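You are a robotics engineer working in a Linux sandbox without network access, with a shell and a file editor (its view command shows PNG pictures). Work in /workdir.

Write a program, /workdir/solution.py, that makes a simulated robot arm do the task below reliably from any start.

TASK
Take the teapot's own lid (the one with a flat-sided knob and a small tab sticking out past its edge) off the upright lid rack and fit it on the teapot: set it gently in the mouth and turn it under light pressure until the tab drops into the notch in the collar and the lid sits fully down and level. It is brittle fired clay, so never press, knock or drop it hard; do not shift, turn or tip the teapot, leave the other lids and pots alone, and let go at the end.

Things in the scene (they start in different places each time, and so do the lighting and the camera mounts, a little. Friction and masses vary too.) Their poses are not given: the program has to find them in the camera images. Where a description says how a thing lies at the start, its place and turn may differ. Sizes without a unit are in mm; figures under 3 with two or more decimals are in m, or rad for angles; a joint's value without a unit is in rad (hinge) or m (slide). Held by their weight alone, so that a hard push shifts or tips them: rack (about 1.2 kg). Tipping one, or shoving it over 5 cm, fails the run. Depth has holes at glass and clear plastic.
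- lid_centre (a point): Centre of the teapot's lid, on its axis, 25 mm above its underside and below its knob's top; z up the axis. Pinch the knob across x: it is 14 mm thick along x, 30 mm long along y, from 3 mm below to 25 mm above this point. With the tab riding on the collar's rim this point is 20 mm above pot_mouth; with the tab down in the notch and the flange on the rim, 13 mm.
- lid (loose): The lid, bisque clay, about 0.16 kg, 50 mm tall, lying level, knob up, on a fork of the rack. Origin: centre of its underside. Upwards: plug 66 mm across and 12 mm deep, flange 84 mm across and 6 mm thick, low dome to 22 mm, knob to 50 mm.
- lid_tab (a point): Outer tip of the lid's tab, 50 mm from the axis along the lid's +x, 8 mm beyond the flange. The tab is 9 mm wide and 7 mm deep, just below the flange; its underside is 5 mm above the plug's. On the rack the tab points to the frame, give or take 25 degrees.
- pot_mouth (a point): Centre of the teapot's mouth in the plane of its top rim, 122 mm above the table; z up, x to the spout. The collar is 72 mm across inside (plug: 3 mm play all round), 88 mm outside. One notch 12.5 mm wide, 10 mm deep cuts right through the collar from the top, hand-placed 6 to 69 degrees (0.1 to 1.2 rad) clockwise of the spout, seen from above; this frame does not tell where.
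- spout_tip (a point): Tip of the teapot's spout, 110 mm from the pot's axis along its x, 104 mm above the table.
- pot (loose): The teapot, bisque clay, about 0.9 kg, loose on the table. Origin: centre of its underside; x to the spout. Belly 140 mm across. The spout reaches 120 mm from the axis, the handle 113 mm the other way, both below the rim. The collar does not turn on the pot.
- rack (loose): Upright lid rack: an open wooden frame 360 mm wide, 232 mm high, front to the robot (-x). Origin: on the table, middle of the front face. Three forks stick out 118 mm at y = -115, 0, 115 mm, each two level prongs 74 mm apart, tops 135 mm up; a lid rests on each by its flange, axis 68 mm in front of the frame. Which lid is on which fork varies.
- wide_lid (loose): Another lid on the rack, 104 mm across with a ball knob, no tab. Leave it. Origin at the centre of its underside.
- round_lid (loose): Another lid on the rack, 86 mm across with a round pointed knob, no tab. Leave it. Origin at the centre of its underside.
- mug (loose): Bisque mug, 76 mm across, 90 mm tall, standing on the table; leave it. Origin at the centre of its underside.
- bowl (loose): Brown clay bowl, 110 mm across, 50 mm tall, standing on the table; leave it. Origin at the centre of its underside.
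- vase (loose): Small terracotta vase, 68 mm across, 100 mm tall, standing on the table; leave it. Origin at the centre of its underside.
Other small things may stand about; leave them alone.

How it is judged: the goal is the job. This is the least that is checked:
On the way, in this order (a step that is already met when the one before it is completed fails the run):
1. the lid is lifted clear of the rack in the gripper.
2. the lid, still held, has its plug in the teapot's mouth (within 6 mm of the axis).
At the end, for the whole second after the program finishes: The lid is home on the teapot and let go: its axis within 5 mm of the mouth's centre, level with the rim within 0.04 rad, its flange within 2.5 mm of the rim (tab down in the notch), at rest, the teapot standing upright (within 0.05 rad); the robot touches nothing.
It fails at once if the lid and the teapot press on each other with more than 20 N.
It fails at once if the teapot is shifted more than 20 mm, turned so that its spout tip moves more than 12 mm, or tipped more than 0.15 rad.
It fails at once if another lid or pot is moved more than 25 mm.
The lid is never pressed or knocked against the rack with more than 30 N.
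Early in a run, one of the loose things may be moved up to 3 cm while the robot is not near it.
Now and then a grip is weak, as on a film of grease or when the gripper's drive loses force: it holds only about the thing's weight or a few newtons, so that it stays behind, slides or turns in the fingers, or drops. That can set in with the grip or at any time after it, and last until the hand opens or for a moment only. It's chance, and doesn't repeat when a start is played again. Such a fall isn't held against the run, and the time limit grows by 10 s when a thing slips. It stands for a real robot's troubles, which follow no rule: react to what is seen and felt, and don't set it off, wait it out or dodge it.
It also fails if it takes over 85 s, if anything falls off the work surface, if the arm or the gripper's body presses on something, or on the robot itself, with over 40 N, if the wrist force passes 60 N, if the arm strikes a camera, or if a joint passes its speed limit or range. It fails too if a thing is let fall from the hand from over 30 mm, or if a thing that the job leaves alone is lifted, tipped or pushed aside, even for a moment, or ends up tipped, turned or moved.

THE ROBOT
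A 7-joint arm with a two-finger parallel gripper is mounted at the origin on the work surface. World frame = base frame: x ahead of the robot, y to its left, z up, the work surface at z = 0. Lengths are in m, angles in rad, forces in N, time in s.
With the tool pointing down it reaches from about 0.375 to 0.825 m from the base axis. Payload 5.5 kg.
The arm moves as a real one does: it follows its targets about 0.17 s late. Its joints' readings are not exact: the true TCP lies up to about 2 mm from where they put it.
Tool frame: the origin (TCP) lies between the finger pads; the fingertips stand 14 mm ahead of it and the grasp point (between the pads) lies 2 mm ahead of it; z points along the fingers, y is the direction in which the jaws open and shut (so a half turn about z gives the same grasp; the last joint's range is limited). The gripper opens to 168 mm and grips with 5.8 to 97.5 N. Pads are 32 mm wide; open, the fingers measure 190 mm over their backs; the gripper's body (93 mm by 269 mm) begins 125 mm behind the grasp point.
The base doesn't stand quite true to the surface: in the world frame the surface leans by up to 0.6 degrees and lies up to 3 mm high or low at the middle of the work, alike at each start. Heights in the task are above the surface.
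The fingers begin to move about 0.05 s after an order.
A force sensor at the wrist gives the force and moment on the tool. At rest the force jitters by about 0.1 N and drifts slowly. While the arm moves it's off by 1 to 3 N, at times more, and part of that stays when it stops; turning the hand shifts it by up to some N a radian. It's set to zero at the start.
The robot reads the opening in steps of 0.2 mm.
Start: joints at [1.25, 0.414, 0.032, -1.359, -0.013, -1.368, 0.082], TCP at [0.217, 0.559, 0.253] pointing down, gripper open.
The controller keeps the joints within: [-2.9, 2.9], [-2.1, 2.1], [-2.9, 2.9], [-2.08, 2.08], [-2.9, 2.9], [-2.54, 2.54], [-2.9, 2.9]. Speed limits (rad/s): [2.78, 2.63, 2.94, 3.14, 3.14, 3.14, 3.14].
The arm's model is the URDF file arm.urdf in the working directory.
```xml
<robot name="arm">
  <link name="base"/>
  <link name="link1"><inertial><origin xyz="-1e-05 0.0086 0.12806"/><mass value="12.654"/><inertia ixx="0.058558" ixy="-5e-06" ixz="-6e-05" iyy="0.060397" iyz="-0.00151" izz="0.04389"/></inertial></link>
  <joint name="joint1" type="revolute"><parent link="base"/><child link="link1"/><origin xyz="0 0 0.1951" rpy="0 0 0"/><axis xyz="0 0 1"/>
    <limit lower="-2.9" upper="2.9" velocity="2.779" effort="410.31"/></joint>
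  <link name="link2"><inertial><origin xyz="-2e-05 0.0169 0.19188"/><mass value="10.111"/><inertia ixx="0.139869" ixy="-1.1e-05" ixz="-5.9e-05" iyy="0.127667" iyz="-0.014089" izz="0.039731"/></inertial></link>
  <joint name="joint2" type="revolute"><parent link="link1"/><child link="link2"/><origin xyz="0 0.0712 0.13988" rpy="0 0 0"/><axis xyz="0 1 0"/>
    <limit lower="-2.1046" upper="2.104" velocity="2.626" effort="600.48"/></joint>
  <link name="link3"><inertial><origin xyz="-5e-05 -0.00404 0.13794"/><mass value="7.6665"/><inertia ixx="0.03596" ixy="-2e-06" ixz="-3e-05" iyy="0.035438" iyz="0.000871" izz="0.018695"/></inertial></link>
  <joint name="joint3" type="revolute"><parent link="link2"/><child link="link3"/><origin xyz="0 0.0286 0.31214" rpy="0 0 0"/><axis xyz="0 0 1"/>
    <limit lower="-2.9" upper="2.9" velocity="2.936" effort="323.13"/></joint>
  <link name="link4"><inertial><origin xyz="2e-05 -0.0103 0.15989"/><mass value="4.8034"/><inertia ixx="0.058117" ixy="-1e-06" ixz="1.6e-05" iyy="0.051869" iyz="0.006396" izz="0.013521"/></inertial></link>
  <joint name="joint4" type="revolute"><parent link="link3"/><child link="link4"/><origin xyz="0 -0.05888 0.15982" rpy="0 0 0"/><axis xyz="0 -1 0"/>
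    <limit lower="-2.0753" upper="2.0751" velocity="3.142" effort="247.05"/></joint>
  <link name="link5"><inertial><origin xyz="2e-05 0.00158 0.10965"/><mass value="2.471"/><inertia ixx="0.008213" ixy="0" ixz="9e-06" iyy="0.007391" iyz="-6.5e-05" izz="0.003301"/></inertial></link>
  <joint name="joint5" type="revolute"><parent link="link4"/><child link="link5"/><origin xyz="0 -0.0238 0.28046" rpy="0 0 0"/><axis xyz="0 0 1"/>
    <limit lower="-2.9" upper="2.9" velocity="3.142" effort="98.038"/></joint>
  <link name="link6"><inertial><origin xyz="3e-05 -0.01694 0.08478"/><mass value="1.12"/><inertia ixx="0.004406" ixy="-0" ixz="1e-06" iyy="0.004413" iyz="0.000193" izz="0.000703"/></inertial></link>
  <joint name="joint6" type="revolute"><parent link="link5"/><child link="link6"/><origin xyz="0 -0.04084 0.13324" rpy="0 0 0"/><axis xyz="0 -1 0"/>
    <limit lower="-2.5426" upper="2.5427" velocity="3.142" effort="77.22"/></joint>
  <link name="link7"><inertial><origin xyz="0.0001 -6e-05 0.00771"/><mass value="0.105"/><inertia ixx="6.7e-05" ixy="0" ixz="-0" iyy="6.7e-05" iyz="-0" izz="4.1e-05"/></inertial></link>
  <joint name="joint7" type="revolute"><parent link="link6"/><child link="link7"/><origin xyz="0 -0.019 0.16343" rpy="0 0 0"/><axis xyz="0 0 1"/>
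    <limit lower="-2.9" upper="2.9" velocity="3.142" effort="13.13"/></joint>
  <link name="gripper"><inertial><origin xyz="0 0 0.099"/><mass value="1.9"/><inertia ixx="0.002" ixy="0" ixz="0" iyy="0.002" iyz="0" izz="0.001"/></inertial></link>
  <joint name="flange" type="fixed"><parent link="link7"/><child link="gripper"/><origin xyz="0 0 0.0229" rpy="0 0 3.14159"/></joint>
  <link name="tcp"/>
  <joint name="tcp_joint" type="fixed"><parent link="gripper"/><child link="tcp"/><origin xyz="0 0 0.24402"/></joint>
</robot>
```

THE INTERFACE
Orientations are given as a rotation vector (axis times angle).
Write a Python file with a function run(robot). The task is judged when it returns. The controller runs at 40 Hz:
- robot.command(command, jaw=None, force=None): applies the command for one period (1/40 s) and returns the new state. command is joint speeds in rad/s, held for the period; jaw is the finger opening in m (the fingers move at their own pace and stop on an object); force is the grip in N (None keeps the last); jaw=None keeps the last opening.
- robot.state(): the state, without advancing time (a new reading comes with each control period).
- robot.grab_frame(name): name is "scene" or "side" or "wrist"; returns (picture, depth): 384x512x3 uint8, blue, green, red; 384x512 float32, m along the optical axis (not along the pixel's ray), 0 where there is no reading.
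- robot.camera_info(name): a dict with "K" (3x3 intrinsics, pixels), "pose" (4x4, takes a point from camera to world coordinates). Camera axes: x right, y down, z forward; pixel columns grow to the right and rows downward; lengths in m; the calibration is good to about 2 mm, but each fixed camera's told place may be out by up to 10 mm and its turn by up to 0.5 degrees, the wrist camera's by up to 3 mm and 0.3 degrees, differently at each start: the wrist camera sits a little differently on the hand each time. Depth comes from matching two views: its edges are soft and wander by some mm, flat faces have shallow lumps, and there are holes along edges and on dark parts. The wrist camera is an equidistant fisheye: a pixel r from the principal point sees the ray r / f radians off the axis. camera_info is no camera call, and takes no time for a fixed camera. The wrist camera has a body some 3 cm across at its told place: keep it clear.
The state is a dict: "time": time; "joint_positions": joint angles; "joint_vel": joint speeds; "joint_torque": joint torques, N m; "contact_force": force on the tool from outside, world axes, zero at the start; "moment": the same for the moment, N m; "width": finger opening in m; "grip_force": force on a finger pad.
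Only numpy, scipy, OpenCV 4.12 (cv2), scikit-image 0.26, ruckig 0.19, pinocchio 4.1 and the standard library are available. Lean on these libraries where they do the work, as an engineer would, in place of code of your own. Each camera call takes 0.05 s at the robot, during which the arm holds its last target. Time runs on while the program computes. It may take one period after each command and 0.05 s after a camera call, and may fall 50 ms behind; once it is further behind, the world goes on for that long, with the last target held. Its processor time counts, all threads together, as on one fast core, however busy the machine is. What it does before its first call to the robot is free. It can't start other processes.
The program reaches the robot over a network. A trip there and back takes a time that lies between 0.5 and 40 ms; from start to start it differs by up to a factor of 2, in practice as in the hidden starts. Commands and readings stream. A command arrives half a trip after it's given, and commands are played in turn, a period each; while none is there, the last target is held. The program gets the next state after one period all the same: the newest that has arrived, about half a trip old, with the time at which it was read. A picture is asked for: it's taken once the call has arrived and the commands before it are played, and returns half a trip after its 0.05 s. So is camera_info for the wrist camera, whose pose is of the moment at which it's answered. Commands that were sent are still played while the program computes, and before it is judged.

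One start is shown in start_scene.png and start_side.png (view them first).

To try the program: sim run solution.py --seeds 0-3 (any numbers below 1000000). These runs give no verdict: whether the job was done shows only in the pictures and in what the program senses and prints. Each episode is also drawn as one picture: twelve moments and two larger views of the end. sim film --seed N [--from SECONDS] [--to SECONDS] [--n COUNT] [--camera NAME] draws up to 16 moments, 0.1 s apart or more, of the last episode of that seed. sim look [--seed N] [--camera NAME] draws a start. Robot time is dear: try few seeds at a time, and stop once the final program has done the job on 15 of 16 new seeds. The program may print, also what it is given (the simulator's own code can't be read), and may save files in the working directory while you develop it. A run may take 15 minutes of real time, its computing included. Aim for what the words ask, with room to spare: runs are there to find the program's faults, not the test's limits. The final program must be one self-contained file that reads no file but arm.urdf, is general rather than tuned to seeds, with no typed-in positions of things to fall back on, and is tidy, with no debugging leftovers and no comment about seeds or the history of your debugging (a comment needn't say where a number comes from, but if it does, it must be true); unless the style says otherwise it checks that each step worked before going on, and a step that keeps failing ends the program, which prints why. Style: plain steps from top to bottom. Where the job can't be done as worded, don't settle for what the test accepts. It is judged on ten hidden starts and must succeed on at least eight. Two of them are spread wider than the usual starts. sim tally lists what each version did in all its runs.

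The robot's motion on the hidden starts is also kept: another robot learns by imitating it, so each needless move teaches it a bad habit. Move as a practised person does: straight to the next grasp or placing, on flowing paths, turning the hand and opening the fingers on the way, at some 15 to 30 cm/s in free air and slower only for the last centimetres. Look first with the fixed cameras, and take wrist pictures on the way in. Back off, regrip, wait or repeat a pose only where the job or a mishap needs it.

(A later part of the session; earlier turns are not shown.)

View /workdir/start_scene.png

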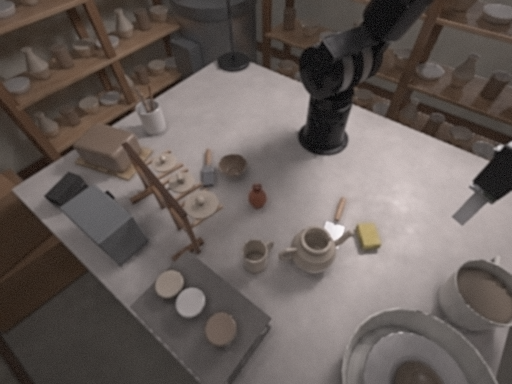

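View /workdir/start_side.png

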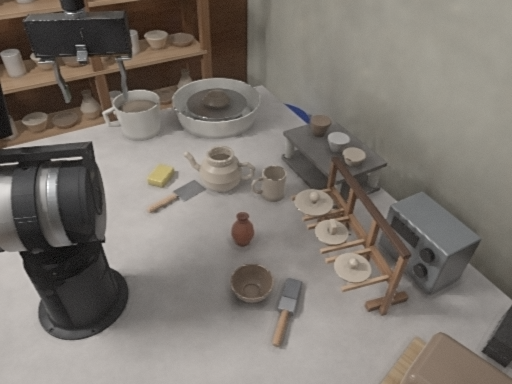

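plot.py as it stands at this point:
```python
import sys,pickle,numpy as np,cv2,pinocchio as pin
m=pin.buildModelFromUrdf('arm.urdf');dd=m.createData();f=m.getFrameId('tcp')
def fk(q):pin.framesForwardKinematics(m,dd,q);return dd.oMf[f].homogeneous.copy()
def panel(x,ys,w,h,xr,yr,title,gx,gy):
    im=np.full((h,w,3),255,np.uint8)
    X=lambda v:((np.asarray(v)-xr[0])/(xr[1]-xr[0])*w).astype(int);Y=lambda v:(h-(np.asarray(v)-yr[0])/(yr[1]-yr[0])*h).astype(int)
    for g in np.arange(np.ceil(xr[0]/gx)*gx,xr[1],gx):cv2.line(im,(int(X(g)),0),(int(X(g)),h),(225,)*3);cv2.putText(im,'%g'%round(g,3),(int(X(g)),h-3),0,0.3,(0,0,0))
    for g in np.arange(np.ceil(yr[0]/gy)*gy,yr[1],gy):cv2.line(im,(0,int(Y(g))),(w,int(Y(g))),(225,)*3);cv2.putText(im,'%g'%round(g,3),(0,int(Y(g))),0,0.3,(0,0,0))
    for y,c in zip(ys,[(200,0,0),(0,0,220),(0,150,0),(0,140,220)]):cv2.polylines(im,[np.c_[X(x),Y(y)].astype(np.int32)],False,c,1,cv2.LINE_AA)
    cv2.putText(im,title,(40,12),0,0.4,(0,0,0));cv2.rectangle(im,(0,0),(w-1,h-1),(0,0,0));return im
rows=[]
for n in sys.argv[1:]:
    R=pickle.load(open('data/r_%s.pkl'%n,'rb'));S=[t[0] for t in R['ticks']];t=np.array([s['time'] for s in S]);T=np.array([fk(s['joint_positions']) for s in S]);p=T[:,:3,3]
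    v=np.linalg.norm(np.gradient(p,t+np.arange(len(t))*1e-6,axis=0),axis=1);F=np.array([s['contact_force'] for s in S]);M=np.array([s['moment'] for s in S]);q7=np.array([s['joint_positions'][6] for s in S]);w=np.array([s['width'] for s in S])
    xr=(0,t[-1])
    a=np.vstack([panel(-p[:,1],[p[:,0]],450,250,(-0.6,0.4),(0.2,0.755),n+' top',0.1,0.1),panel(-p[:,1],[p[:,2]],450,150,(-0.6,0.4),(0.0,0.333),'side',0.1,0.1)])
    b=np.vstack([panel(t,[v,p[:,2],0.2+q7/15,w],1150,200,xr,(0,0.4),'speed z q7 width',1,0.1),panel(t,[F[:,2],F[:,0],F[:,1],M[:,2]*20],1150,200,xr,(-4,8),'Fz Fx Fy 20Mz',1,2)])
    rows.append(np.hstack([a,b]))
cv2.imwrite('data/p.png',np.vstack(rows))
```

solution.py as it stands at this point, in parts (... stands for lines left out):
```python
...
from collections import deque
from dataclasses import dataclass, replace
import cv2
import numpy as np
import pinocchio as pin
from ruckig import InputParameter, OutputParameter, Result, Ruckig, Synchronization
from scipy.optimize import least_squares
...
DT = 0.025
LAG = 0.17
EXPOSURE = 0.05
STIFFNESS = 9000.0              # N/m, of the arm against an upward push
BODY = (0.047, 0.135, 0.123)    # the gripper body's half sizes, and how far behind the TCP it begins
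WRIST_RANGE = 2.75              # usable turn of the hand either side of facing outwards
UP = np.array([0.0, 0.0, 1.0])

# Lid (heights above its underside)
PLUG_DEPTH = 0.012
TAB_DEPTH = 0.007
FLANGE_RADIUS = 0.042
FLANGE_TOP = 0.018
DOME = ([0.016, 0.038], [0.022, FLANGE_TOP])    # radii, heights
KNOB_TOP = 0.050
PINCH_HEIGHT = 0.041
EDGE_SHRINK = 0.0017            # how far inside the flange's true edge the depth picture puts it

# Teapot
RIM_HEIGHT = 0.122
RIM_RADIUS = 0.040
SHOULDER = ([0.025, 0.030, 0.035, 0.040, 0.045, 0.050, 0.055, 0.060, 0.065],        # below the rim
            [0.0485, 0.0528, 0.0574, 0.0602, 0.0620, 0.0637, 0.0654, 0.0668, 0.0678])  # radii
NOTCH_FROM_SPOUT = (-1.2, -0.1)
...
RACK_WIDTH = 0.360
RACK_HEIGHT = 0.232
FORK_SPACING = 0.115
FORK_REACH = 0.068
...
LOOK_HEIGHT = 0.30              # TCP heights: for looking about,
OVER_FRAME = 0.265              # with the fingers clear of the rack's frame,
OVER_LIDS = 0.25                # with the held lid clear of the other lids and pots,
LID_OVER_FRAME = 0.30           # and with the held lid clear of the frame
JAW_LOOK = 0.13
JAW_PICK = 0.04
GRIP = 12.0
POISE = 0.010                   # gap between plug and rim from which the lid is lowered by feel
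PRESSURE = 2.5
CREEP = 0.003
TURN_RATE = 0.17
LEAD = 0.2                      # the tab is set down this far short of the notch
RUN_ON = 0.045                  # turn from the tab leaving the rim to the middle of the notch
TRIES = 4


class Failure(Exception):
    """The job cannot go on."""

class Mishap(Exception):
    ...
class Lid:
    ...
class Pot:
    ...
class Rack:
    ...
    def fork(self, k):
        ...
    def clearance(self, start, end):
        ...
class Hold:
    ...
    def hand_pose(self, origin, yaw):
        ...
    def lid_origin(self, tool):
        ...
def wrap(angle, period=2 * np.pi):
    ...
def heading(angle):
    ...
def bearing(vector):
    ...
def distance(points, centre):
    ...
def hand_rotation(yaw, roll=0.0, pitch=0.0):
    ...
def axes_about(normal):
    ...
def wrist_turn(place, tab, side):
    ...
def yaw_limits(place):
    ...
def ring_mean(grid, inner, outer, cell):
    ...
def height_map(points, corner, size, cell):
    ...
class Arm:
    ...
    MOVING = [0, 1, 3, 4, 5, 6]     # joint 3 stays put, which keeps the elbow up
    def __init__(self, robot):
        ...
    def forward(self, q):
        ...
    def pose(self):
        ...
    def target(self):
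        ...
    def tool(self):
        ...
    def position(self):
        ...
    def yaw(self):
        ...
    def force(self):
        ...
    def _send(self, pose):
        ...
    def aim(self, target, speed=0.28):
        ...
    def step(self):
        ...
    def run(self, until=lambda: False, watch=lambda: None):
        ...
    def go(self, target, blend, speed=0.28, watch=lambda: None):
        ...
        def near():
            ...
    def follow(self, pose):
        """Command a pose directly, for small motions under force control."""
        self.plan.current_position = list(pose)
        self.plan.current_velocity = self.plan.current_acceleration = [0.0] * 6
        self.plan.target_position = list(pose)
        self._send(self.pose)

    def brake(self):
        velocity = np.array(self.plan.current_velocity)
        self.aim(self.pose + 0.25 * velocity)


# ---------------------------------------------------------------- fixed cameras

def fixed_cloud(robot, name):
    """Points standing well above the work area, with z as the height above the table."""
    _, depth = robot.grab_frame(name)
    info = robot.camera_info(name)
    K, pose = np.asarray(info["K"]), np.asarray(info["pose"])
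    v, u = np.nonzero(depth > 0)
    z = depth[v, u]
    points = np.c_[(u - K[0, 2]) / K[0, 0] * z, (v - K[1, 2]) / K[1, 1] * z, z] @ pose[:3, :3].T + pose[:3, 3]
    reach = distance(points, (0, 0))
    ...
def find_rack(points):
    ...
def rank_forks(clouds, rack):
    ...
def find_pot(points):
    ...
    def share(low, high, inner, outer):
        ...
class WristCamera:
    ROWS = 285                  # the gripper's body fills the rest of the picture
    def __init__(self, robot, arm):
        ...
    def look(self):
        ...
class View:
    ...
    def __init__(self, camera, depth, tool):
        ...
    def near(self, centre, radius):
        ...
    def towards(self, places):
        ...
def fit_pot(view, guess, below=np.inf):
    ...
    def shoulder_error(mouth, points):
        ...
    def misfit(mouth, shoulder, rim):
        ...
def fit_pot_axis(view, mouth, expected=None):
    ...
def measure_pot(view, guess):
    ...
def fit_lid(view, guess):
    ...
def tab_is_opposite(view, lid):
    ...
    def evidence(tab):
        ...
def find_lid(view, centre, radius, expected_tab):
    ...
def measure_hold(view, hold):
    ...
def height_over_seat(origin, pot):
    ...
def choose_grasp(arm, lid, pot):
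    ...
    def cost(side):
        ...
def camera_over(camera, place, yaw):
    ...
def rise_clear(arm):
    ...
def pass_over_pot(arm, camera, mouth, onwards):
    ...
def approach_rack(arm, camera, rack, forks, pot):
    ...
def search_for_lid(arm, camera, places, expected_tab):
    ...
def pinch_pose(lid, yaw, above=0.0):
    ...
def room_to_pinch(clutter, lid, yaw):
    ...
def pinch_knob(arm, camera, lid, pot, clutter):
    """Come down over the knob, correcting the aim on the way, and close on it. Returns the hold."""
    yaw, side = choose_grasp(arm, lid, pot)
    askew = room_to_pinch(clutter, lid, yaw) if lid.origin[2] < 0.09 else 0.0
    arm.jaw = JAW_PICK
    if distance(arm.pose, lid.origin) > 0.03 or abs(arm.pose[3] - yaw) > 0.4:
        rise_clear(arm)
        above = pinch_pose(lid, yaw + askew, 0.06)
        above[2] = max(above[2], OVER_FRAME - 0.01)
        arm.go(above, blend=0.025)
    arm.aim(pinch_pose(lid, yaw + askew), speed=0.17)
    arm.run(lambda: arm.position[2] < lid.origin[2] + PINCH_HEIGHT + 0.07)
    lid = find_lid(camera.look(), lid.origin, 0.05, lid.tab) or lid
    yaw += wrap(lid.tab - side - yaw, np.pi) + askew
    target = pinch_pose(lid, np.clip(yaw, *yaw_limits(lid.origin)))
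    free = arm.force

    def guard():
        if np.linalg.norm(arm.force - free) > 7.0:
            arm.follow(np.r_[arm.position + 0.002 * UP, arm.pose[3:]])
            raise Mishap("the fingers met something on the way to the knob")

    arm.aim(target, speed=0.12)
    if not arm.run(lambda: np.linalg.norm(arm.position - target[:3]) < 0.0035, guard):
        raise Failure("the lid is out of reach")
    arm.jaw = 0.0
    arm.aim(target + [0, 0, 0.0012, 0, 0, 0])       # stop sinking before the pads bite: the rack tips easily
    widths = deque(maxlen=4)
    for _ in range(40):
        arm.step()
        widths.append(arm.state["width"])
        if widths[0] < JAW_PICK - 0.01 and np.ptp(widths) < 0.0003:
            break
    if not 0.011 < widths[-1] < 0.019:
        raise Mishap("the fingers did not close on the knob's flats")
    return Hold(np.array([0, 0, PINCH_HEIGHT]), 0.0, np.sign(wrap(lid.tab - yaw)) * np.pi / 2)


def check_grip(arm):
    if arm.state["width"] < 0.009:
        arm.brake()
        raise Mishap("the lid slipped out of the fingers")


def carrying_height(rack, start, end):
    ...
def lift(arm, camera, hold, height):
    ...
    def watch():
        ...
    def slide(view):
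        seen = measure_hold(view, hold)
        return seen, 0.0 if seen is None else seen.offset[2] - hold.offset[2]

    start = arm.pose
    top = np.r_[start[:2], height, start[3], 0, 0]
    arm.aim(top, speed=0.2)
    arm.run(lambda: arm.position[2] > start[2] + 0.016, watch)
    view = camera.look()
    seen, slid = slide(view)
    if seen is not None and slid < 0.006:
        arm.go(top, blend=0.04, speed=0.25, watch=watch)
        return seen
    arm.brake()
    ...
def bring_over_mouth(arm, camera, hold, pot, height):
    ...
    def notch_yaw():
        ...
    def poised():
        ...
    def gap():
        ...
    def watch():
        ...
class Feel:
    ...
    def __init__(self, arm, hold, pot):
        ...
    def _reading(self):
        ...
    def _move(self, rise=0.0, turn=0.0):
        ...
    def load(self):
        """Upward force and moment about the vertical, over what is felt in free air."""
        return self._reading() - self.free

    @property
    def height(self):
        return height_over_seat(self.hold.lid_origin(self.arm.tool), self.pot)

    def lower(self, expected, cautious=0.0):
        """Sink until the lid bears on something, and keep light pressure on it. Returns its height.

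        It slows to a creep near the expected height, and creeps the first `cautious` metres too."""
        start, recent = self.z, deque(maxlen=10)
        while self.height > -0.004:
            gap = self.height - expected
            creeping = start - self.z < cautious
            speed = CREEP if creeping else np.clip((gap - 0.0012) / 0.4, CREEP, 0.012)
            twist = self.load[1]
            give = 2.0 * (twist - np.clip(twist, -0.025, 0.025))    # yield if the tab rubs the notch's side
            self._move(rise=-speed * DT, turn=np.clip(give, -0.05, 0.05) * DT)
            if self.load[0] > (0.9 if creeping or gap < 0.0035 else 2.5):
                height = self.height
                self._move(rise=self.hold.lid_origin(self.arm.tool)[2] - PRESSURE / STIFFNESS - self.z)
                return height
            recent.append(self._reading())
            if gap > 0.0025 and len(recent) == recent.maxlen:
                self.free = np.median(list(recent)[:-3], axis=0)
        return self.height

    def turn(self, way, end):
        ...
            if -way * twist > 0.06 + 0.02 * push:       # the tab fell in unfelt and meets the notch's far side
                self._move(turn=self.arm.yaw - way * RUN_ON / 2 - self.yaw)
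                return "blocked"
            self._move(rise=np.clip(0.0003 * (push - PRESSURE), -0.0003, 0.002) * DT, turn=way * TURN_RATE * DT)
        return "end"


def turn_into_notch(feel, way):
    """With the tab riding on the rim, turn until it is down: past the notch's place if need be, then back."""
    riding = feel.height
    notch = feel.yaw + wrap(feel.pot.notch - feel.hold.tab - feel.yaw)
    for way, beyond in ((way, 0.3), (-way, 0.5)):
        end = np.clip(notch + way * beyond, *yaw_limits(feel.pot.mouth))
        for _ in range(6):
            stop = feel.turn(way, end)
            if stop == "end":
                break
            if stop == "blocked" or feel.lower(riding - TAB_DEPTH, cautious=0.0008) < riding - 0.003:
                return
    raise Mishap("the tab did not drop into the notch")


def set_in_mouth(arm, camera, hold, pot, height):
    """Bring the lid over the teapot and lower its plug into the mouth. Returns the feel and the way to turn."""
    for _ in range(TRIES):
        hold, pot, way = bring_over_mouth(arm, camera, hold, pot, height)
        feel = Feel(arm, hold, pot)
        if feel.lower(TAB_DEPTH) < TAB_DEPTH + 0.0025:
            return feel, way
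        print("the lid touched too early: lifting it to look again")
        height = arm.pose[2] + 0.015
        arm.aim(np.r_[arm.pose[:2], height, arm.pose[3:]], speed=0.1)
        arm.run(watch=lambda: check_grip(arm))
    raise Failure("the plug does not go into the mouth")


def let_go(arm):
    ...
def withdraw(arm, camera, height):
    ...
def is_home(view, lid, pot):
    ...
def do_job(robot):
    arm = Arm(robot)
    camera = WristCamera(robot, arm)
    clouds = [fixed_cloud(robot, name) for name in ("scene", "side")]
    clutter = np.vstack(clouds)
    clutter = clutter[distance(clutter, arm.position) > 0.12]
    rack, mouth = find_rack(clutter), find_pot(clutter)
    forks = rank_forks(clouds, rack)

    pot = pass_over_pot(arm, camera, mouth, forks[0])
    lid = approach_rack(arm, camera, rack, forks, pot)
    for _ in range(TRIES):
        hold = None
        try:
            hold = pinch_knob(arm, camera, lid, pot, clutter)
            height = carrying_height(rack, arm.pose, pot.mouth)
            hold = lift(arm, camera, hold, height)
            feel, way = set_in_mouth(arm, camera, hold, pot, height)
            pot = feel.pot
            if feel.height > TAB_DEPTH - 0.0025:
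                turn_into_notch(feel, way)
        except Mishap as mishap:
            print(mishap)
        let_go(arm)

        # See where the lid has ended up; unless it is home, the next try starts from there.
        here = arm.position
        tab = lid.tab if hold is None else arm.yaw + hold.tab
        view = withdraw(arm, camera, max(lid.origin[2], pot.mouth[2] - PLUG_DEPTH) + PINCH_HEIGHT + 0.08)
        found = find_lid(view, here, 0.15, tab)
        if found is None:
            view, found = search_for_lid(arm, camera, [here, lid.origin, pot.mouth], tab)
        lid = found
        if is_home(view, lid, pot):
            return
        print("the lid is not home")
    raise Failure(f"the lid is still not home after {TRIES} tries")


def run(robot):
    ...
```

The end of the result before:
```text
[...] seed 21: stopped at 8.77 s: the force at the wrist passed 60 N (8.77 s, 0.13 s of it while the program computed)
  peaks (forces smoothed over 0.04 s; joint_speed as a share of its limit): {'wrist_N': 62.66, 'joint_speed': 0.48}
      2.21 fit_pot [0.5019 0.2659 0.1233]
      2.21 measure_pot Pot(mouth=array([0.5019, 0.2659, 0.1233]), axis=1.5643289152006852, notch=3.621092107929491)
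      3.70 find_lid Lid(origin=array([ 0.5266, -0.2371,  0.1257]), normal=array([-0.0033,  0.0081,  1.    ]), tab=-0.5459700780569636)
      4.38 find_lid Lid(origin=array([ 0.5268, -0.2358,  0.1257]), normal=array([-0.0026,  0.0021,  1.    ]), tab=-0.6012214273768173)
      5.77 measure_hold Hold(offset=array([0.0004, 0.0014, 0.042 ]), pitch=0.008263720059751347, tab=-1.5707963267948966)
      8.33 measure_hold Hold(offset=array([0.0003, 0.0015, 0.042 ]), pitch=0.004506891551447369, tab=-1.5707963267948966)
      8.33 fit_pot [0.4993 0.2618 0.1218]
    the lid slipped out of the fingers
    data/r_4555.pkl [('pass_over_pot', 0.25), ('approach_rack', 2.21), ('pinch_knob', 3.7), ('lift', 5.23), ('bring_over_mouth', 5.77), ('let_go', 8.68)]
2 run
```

```bash
cd /workdir; cat > plot2.py <<'E'
import sys
a=sys.argv[1:];sys.argv=sys.argv[:1]
exec(open('plot.py').read().split('rows=[]')[0]);rows=[]
for n in a:
    R=pickle.load(open('data/r_%s.pkl'%n,'rb'));K=R['ticks'];i=[j for j,k in enumerate(K) if k[2]=='turn_into_notch'][0];K=K[i-40:i+330];S=[t[0] for t in K];t=np.array([s['time'] for s in S]);T=np.array([fk(s['joint_positions']) for s in S]);p=T[:,:3,3]
    F=np.array([s['contact_force'] for s in S]);M=np.array([s['moment'] for s in S]);F-=F[15:35].mean(0);M-=M[15:35].mean(0);y=np.unwrap(np.arctan2(T[:,1,0],T[:,0,0]));zc=np.array([k[1][2] for k in K])
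    xr=(t[0],t[0]+9)
    rows.append(np.hstack([panel(t,[F[:,2],M[:,2]*50,np.hypot(M[:,0],M[:,1])/0.28],900,260,xr,(-6,9),n+' Fz 50Mz Flat',1,1),panel(t,[1000*(p[:,2]-p[40,2]),1000*(zc-p[40,2]),10*(y-y[0])],700,260,xr,(-9,6),'z zc 10yaw',1,1)]))
cv2.imwrite('data/p.png',np.vstack(rows))
E
python3 plot2.py 1962 3983 1158 9463 4539
```

View /workdir/data/p.png

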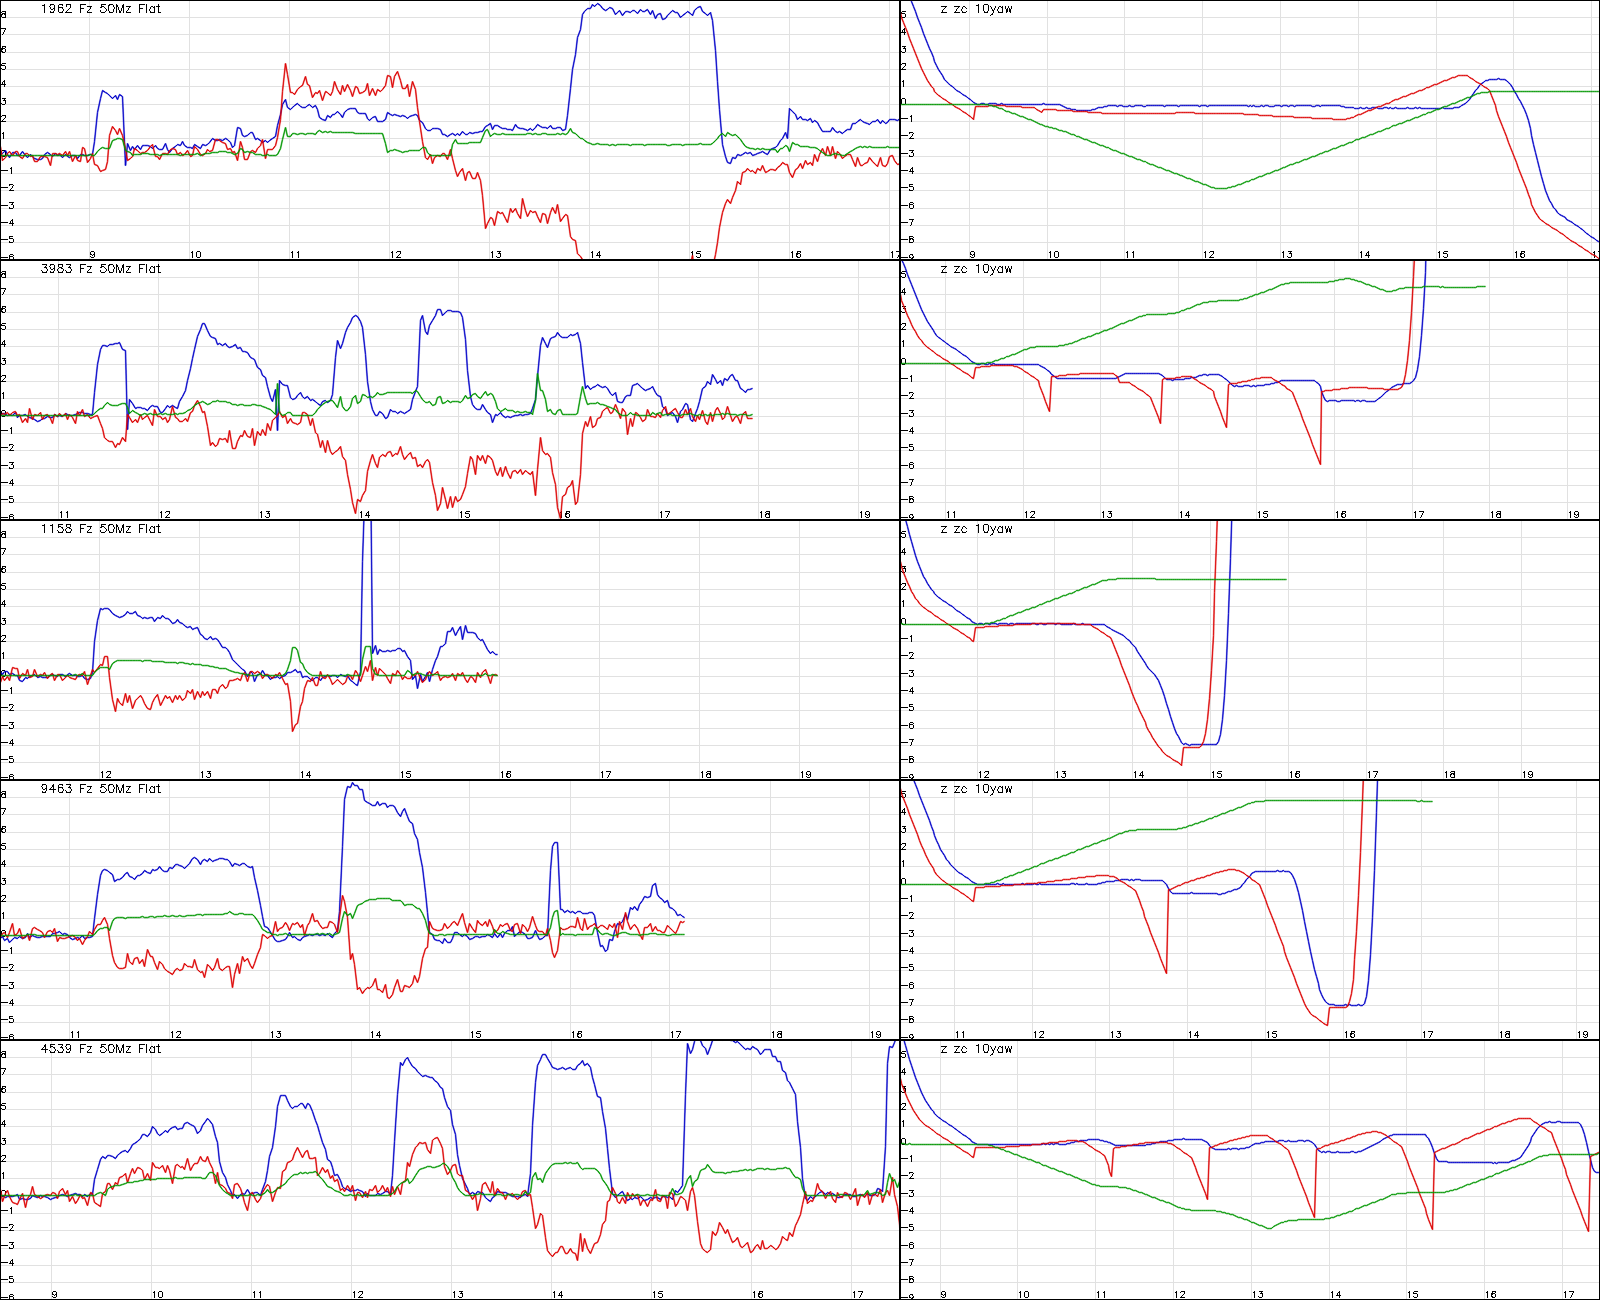

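```bash
cd /workdir; python3 - <<'E'
s=open('solution.py').read()
def rep(a,b):
    global s
    assert s.count(a)==1,a
    s=s.replace(a,b)
def between(a,b,new):
    global s
    i=s.index(a);j=s.index(b,i);s=s[:i]+new+s[j:]
between("    def brake(self)","# ---------------------------------------------------------------- fixed",'''    def brake(self):
        """Come to a stop: smoothly sideways and upwards, at once downwards."""
        pose, velocity = self.pose, np.array(self.plan.current_velocity)
        if velocity[2] < 0:
            pose[2], velocity[2] = max(pose[2], self.position[2] + 0.003), 0.0
            self.plan.current_position, self.plan.current_velocity = list(pose), list(velocity)
            self.plan.current_acceleration = [0.0] * 6
        self.aim(pose + 0.27 * velocity)


''')
rep("""            arm.follow(np.r_[arm.position + 0.002 * UP, arm.pose[3:]])
""","""            arm.brake()
""")
rep("""    if arm.state["width"] < 0.009:
""","""    if arm.state["width"] < KNOB_THICKNESS - 0.002:
""")
rep("if not 0.011 < widths[-1] < 0.019:","if not -0.002 < widths[-1] - KNOB_THICKNESS < 0.005:")
rep("KNOB_TOP = 0.050\n","KNOB_TOP = 0.050\nKNOB_THICKNESS = 0.014\n")
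rep("CREEP = 0.003","CREEP = 0.0025")
rep("RUN_ON = 0.045 ","RUN_ON = 0.04  ")
between("    def lower(self","def set_in_mouth",'''    def _bear(self):
        """Stop sinking, and lean on whatever is under the lid with light pressure."""
        self._move(rise=self.hold.lid_origin(self.arm.tool)[2] - PRESSURE / STIFFNESS - self.z)

    def lower(self, expected, floor, creep_until=np.inf):
        """Sink until the lid bears on something or is down at the floor height. Returns its height.

        It creeps near the height at which a touch is expected, and while above `creep_until`."""
        recent = deque(maxlen=10)
        while self.height > floor:
            gap = self.height - expected
            careful = self.height > creep_until
            speed = CREEP if careful else np.clip((gap - 0.0012) / 0.4, CREEP, 0.012)
            twist = self.load[1]
            give = 4.0 * (twist - np.clip(twist, -0.02, 0.02))      # yield if the tab rubs the notch's side
            self._move(rise=-speed * DT, turn=np.clip(give, -0.08, 0.08) * DT)
            if self.load[0] > (0.8 if careful or gap < 0.0035 else 2.5):
                break
            recent.append(self._reading())
            if gap > 0.0025 and len(recent) == recent.maxlen:
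                self.free = np.median(list(recent)[:-3], axis=0)
        self._bear()
        return self.height

    def turn(self, way, end, allowance):
        """Turn under light pressure. Returns why it stopped: "unloaded", "stiff" or "end"."""
        start, loads = self.yaw, deque(maxlen=2)
        while way * (end - self.yaw) > 0:
            self._move(turn=way * TURN_RATE * DT)
            loads.append(self.load)
            push, twist = np.mean(loads, axis=0)
            if push < 0.5:
                self._move(turn=self.arm.yaw + way * RUN_ON - self.yaw)
                return "unloaded"
            if -way * twist > allowance + 0.01 * push and abs(self.yaw - start) > 0.03:
                self._move(turn=self.arm.yaw - way * 0.01 - self.yaw)
                return "stiff"
            if push > 2 * PRESSURE:
                self.z = max(self.z, self.hold.lid_origin(self.arm.tool)[2])
        return "end"


def turn_into_notch(feel, camera, way):
    """With the tab riding on the rim, turn until it is down: past the notch's place if need be, then back."""
    notch = feel.yaw + wrap(feel.pot.notch - feel.hold.tab - feel.yaw)
    allowance = 0.03            # N m over the rim's friction; about twice this would turn the teapot
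    for way in (way, -way):
        end = np.clip(notch + way * 0.45, *yaw_limits(feel.pot.mouth))
        for _ in range(8):
            riding = feel.height
            stop = feel.turn(way, end, allowance)
            if stop == "end":
                break
            if stop == "unloaded":
                seat = riding - TAB_DEPTH
                if feel.lower(seat - 0.001, floor=seat + 0.0007, creep_until=riding - 0.0005) < riding - 0.003:
                    return
            else:
                allowance += 0.01
            seen = measure_hold(camera.look(), feel.hold)
            if seen is not None and abs(seen.offset[2] - feel.hold.offset[2]) > 0.002:
                raise Mishap("the lid slid in the fingers as it was turned")
    raise Mishap("the tab did not drop into the notch")


''')
rep("if feel.lower(TAB_DEPTH) <","if feel.lower(TAB_DEPTH + 0.0003, floor=0.0005) <")
rep("turn_into_notch(feel, way)\n        except","turn_into_notch(feel, camera, way)\n        except")
open('solution.py','w').write(s)
E
s=18; for m in loose droppot; do (cat solution.py; echo "MODE='$m'"; cat f2.py devtail.py) > dev_$m.py; echo "=== $m"; sim run dev_$m.py --seeds $s-$((s+1)) | grep -v "find_rack\|printed\|drawn"; s=$((s+2)); done
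```

```text
=== loose
seed 18: ran (14.0 s, 0.18 s of it while the program computed)
  peaks (forces smoothed over 0.04 s; joint_speed as a share of its limit): {'wrist_N': 3.39, 'joint_speed': 0.65}
      2.40 fit_pot [0.4614 0.1753 0.1267]
      2.40 measure_pot Pot(mouth=array([0.4614, 0.1753, 0.1267]), axis=1.288944157318341, notch=3.9428138023850408)
      2.98 find_lid Lid(origin=array([0.532 , 0.0018, 0.1285]), normal=array([0.0004, 0.0122, 0.9999]), tab=0.08316320407669031)
      3.66 find_lid Lid(origin=array([0.5326, 0.0013, 0.127 ]), normal=array([0.0056, 0.    , 1.    ]), tab=0.03820603441267223)
      4.98 measure_hold Hold(offset=array([0.0004, 0.0014, 0.0412]), pitch=0.0038362532866981713, tab=-1.5707963267948966)
      6.94 measure_hold Hold(offset=array([0.0002, 0.0017, 0.0412]), pitch=0.003939975890080888, tab=-1.5707963267948966)
      6.94 fit_pot [0.4597 0.1756 0.1255]
      7.34 measure_hold Hold(offset=array([0.0003, 0.0016, 0.0412]), pitch=0.0028686474147642436, tab=-1.5707963267948966)
      7.34 fit_pot [0.4598 0.1748 0.1264]
      9.37 lower 0.007394871024090588
      9.69 turn unloaded
      10.14 lower 0.0070980922931512536
      10.20 measure_hold Hold(offset=array([0.0013, 0.0031, 0.0425]), pitch=-0.0030969990680622577, tab=-1.5707963267948966)
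      11.03 turn unloaded
      11.28 lower 0.006974499017451258
      11.32 measure_hold Hold(offset=array([0.0009, 0.0021, 0.0474]), pitch=0.005956937042838186, tab=-1.5707963267948966)
    the lid slid in the fingers as it was turned
      12.65 find_lid Lid(origin=array([0.46  , 0.175 , 0.1152]), normal=array([ 0.0027, -0.0103,  0.9999]), tab=-2.3144821997996816)
      12.65 fit_pot [0.4594 0.1754 0.1267]
    the lid is 0.7 mm above its seat, 0.7 mm off centre, tilted 0.011 rad
    done: the lid is home
    data/r_1962.pkl [('pass_over_pot', 0.24), ('approach_rack', 2.4), ('pinch_knob', 2.98), ('lift', 4.48), ('bring_over_mouth', 4.98), ('turn_into_notch', 9.37), ('let_go', 11.32), ('withdraw', 11.47)]
seed 19: ran (16.31 s, 0.24 s of it while the program computed)
  peaks (forces smoothed over 0.04 s; joint_speed as a share of its limit): {'wrist_N': 3.61, 'joint_speed': 0.25}
      2.00 fit_pot [0.4178 0.2903 0.1235]
      2.00 measure_pot Pot(mouth=array([0.4178, 0.2903, 0.1235]), axis=0.7549248291415995, notch=-0.3398209290282997)
      4.05 find_lid Lid(origin=array([ 0.5282, -0.3434,  0.126 ]), normal=array([0.0028, 0.008 , 1.    ]), tab=-0.3282036976896896)
      4.73 find_lid Lid(origin=array([ 0.5287, -0.345 ,  0.1248]), normal=array([ 0.0048, -0.0002,  1.    ]), tab=-0.32237790579341086)
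      6.08 measure_hold Hold(offset=array([ 0.0014, -0.0004,  0.041 ]), pitch=0.004866091765552223, tab=-1.5707963267948966)
      9.11 measure_hold Hold(offset=array([ 0.0006, -0.0005,  0.0409]), pitch=0.002385360184472416, tab=-1.5707963267948966)
      9.11 fit_pot [0.4175 0.2902 0.1234]
      9.54 measure_hold Hold(offset=array([ 0.001 , -0.0006,  0.0409]), pitch=0.007274839616115542, tab=-1.5707963267948966)
      9.54 fit_pot [0.4174 0.2898 0.1236]
      11.72 lower 0.0071349397728960595
      12.04 turn unloaded
      12.09 lower 0.0070936008695416525
      12.14 measure_hold Hold(offset=array([0.0015, 0.0006, 0.042 ]), pitch=0.0003968770948353744, tab=-1.5707963267948966)
      13.37 turn unloaded
      13.57 lower 0.0071982001788182814
      13.62 measure_hold Hold(offset=array([ 0.0013, -0.0004,  0.0475]), pitch=0.008800194570103627, tab=-1.5707963267948966)
    the lid slid in the fingers as it was turned
      14.95 find_lid Lid(origin=array([0.4181, 0.2908, 0.1119]), normal=array([0.0069, 0.0017, 1.    ]), tab=-0.3928867390095019)
      14.95 fit_pot [0.4177 0.2905 0.1234]
    the lid is 0.4 mm above its seat, 0.5 mm off centre, tilted 0.007 rad
    done: the lid is home
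    data/r_3983.pkl [('pass_over_pot', 0.24), ('approach_rack', 2.0), ('pinch_knob', 4.05), ('lift', 5.58), ('bring_over_mouth', 6.08), ('turn_into_notch', 11.72), ('let_go', 13.62), ('withdraw', 13.78)]
2 run
=== droppot
seed 20: ran (11.2 s, 0.07 s of it while the program computed)
  peaks (forces smoothed over 0.04 s; joint_speed as a share of its limit): {'wrist_N': 6.25, 'joint_speed': 0.51}
      2.16 fit_pot [0.4494 0.2393 0.1238]
      2.16 measure_pot Pot(mouth=array([0.4494, 0.2393, 0.1238]), axis=2.5846385169127237, notch=2.041218236137209)
      3.91 find_lid Lid(origin=array([ 0.4886, -0.1   ,  0.1256]), normal=array([-0.0014, -0.0037,  1.    ]), tab=-0.026368263999289265)
      4.94 find_lid Lid(origin=array([ 0.489 , -0.0993,  0.1247]), normal=array([-0.0058,  0.0014,  1.    ]), tab=0.030379698298652613)
      6.34 measure_hold Hold(offset=array([0.0011, 0.0005, 0.0404]), pitch=0.004863365098592806, tab=1.5707963267948966)
      8.32 measure_hold Hold(offset=array([0.001 , 0.0006, 0.0404]), pitch=0.006336296395873941, tab=1.5707963267948966)
      8.32 fit_pot [0.4491 0.2385 0.1229]
    the lid slipped out of the fingers
      9.90 find_lid Lid(origin=array([0.4492, 0.237 , 0.1126]), normal=array([0.0121, 0.0012, 0.9999]), tab=1.9272304970884613)
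      9.90 fit_pot [0.4493 0.2388 0.124 ]
    the lid is 0.7 mm above its seat, 1.8 mm off centre, tilted 0.012 rad
    done: the lid is home
    data/r_7712.pkl [('pass_over_pot', 0.17), ('approach_rack', 2.16), ('pinch_knob', 3.91), ('lift', 5.84), ('bring_over_mouth', 6.34), ('let_go', 8.65), ('withdraw', 8.85)]
seed 21: ran (20.07 s, 0.16 s of it while the program computed)
  peaks (forces smoothed over 0.04 s; joint_speed as a share of its limit): {'wrist_N': 20.2, 'joint_speed': 0.49}
      2.16 fit_pot [0.5018 0.2657 0.1232]
      2.16 measure_pot Pot(mouth=array([0.5018, 0.2657, 0.1232]), axis=1.5676837966095736, notch=3.6118311294134022)
      3.65 find_lid Lid(origin=array([ 0.5267, -0.2369,  0.1255]), normal=array([-0.0031,  0.0077,  1.    ]), tab=-0.4605518021377224)
      4.36 find_lid Lid(origin=array([ 0.5266, -0.2356,  0.1258]), normal=array([-0.0027,  0.0026,  1.    ]), tab=-0.5725608810772245)
      5.74 measure_hold Hold(offset=array([0.0008, 0.0015, 0.0421]), pitch=0.008921270887724144, tab=-1.5707963267948966)
      8.31 measure_hold Hold(offset=array([0.0003, 0.0015, 0.0422]), pitch=0.003466744713754617, tab=-1.5707963267948966)
      8.31 fit_pot [0.4994 0.2619 0.122 ]
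    the lid slipped out of the fingers
      9.92 find_lid Lid(origin=array([0.5044, 0.2625, 0.1154]), normal=array([0.067 , 0.054 , 0.9963]), tab=-2.5017490209751125)
      9.92 fit_pot [0.503  0.2635 0.1231]
    the lid is 4.3 mm above its seat, 1.7 mm off centre, tilted 0.086 rad
    the lid is not home
      10.47 find_lid Lid(origin=array([0.504 , 0.2631, 0.1154]), normal=array([0.0674, 0.0516, 0.9964]), tab=-2.474278047335564)
      11.81 measure_hold Hold(offset=array([0.0006, 0.0016, 0.0412]), pitch=-0.002551027645523734, tab=-1.5707963267948966)
      11.95 measure_hold Hold(offset=array([0.0005, 0.0016, 0.041 ]), pitch=0.004656005371674327, tab=-1.5707963267948966)
      11.95 fit_pot [0.5033 0.2635 0.1244]
      13.08 measure_hold Hold(offset=array([0.0006, 0.0015, 0.0411]), pitch=-0.00012942815408079376, tab=-1.5707963267948966)
      13.08 fit_pot [0.5029 0.2633 0.1235]
      15.16 lower 0.0074333787920613376
      16.01 turn unloaded
      17.36 lower 0.0010081951446432452
      18.69 find_lid Lid(origin=array([0.5028, 0.2634, 0.1118]), normal=array([ 0.0054, -0.0106,  0.9999]), tab=-2.656837631844178)
      18.69 fit_pot [0.5027 0.2639 0.1234]
    the lid is 0.3 mm above its seat, 0.5 mm off centre, tilted 0.012 rad
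    done: the lid is home
    data/r_4555.pkl [('pass_over_pot', 0.2), ('approach_rack', 2.16), ('pinch_knob', 3.65), ('lift', 5.21), ('bring_over_mouth', 5.74), ('let_go', 8.63), ('withdraw', 8.86), ('pinch_knob', 9.92), ('lift', 11.3), ('bring_over_mouth', 11.86), ('turn_into_notch', 15.16), ('let_go', 17.36), ('withdraw', 17.53)]
2 run
```

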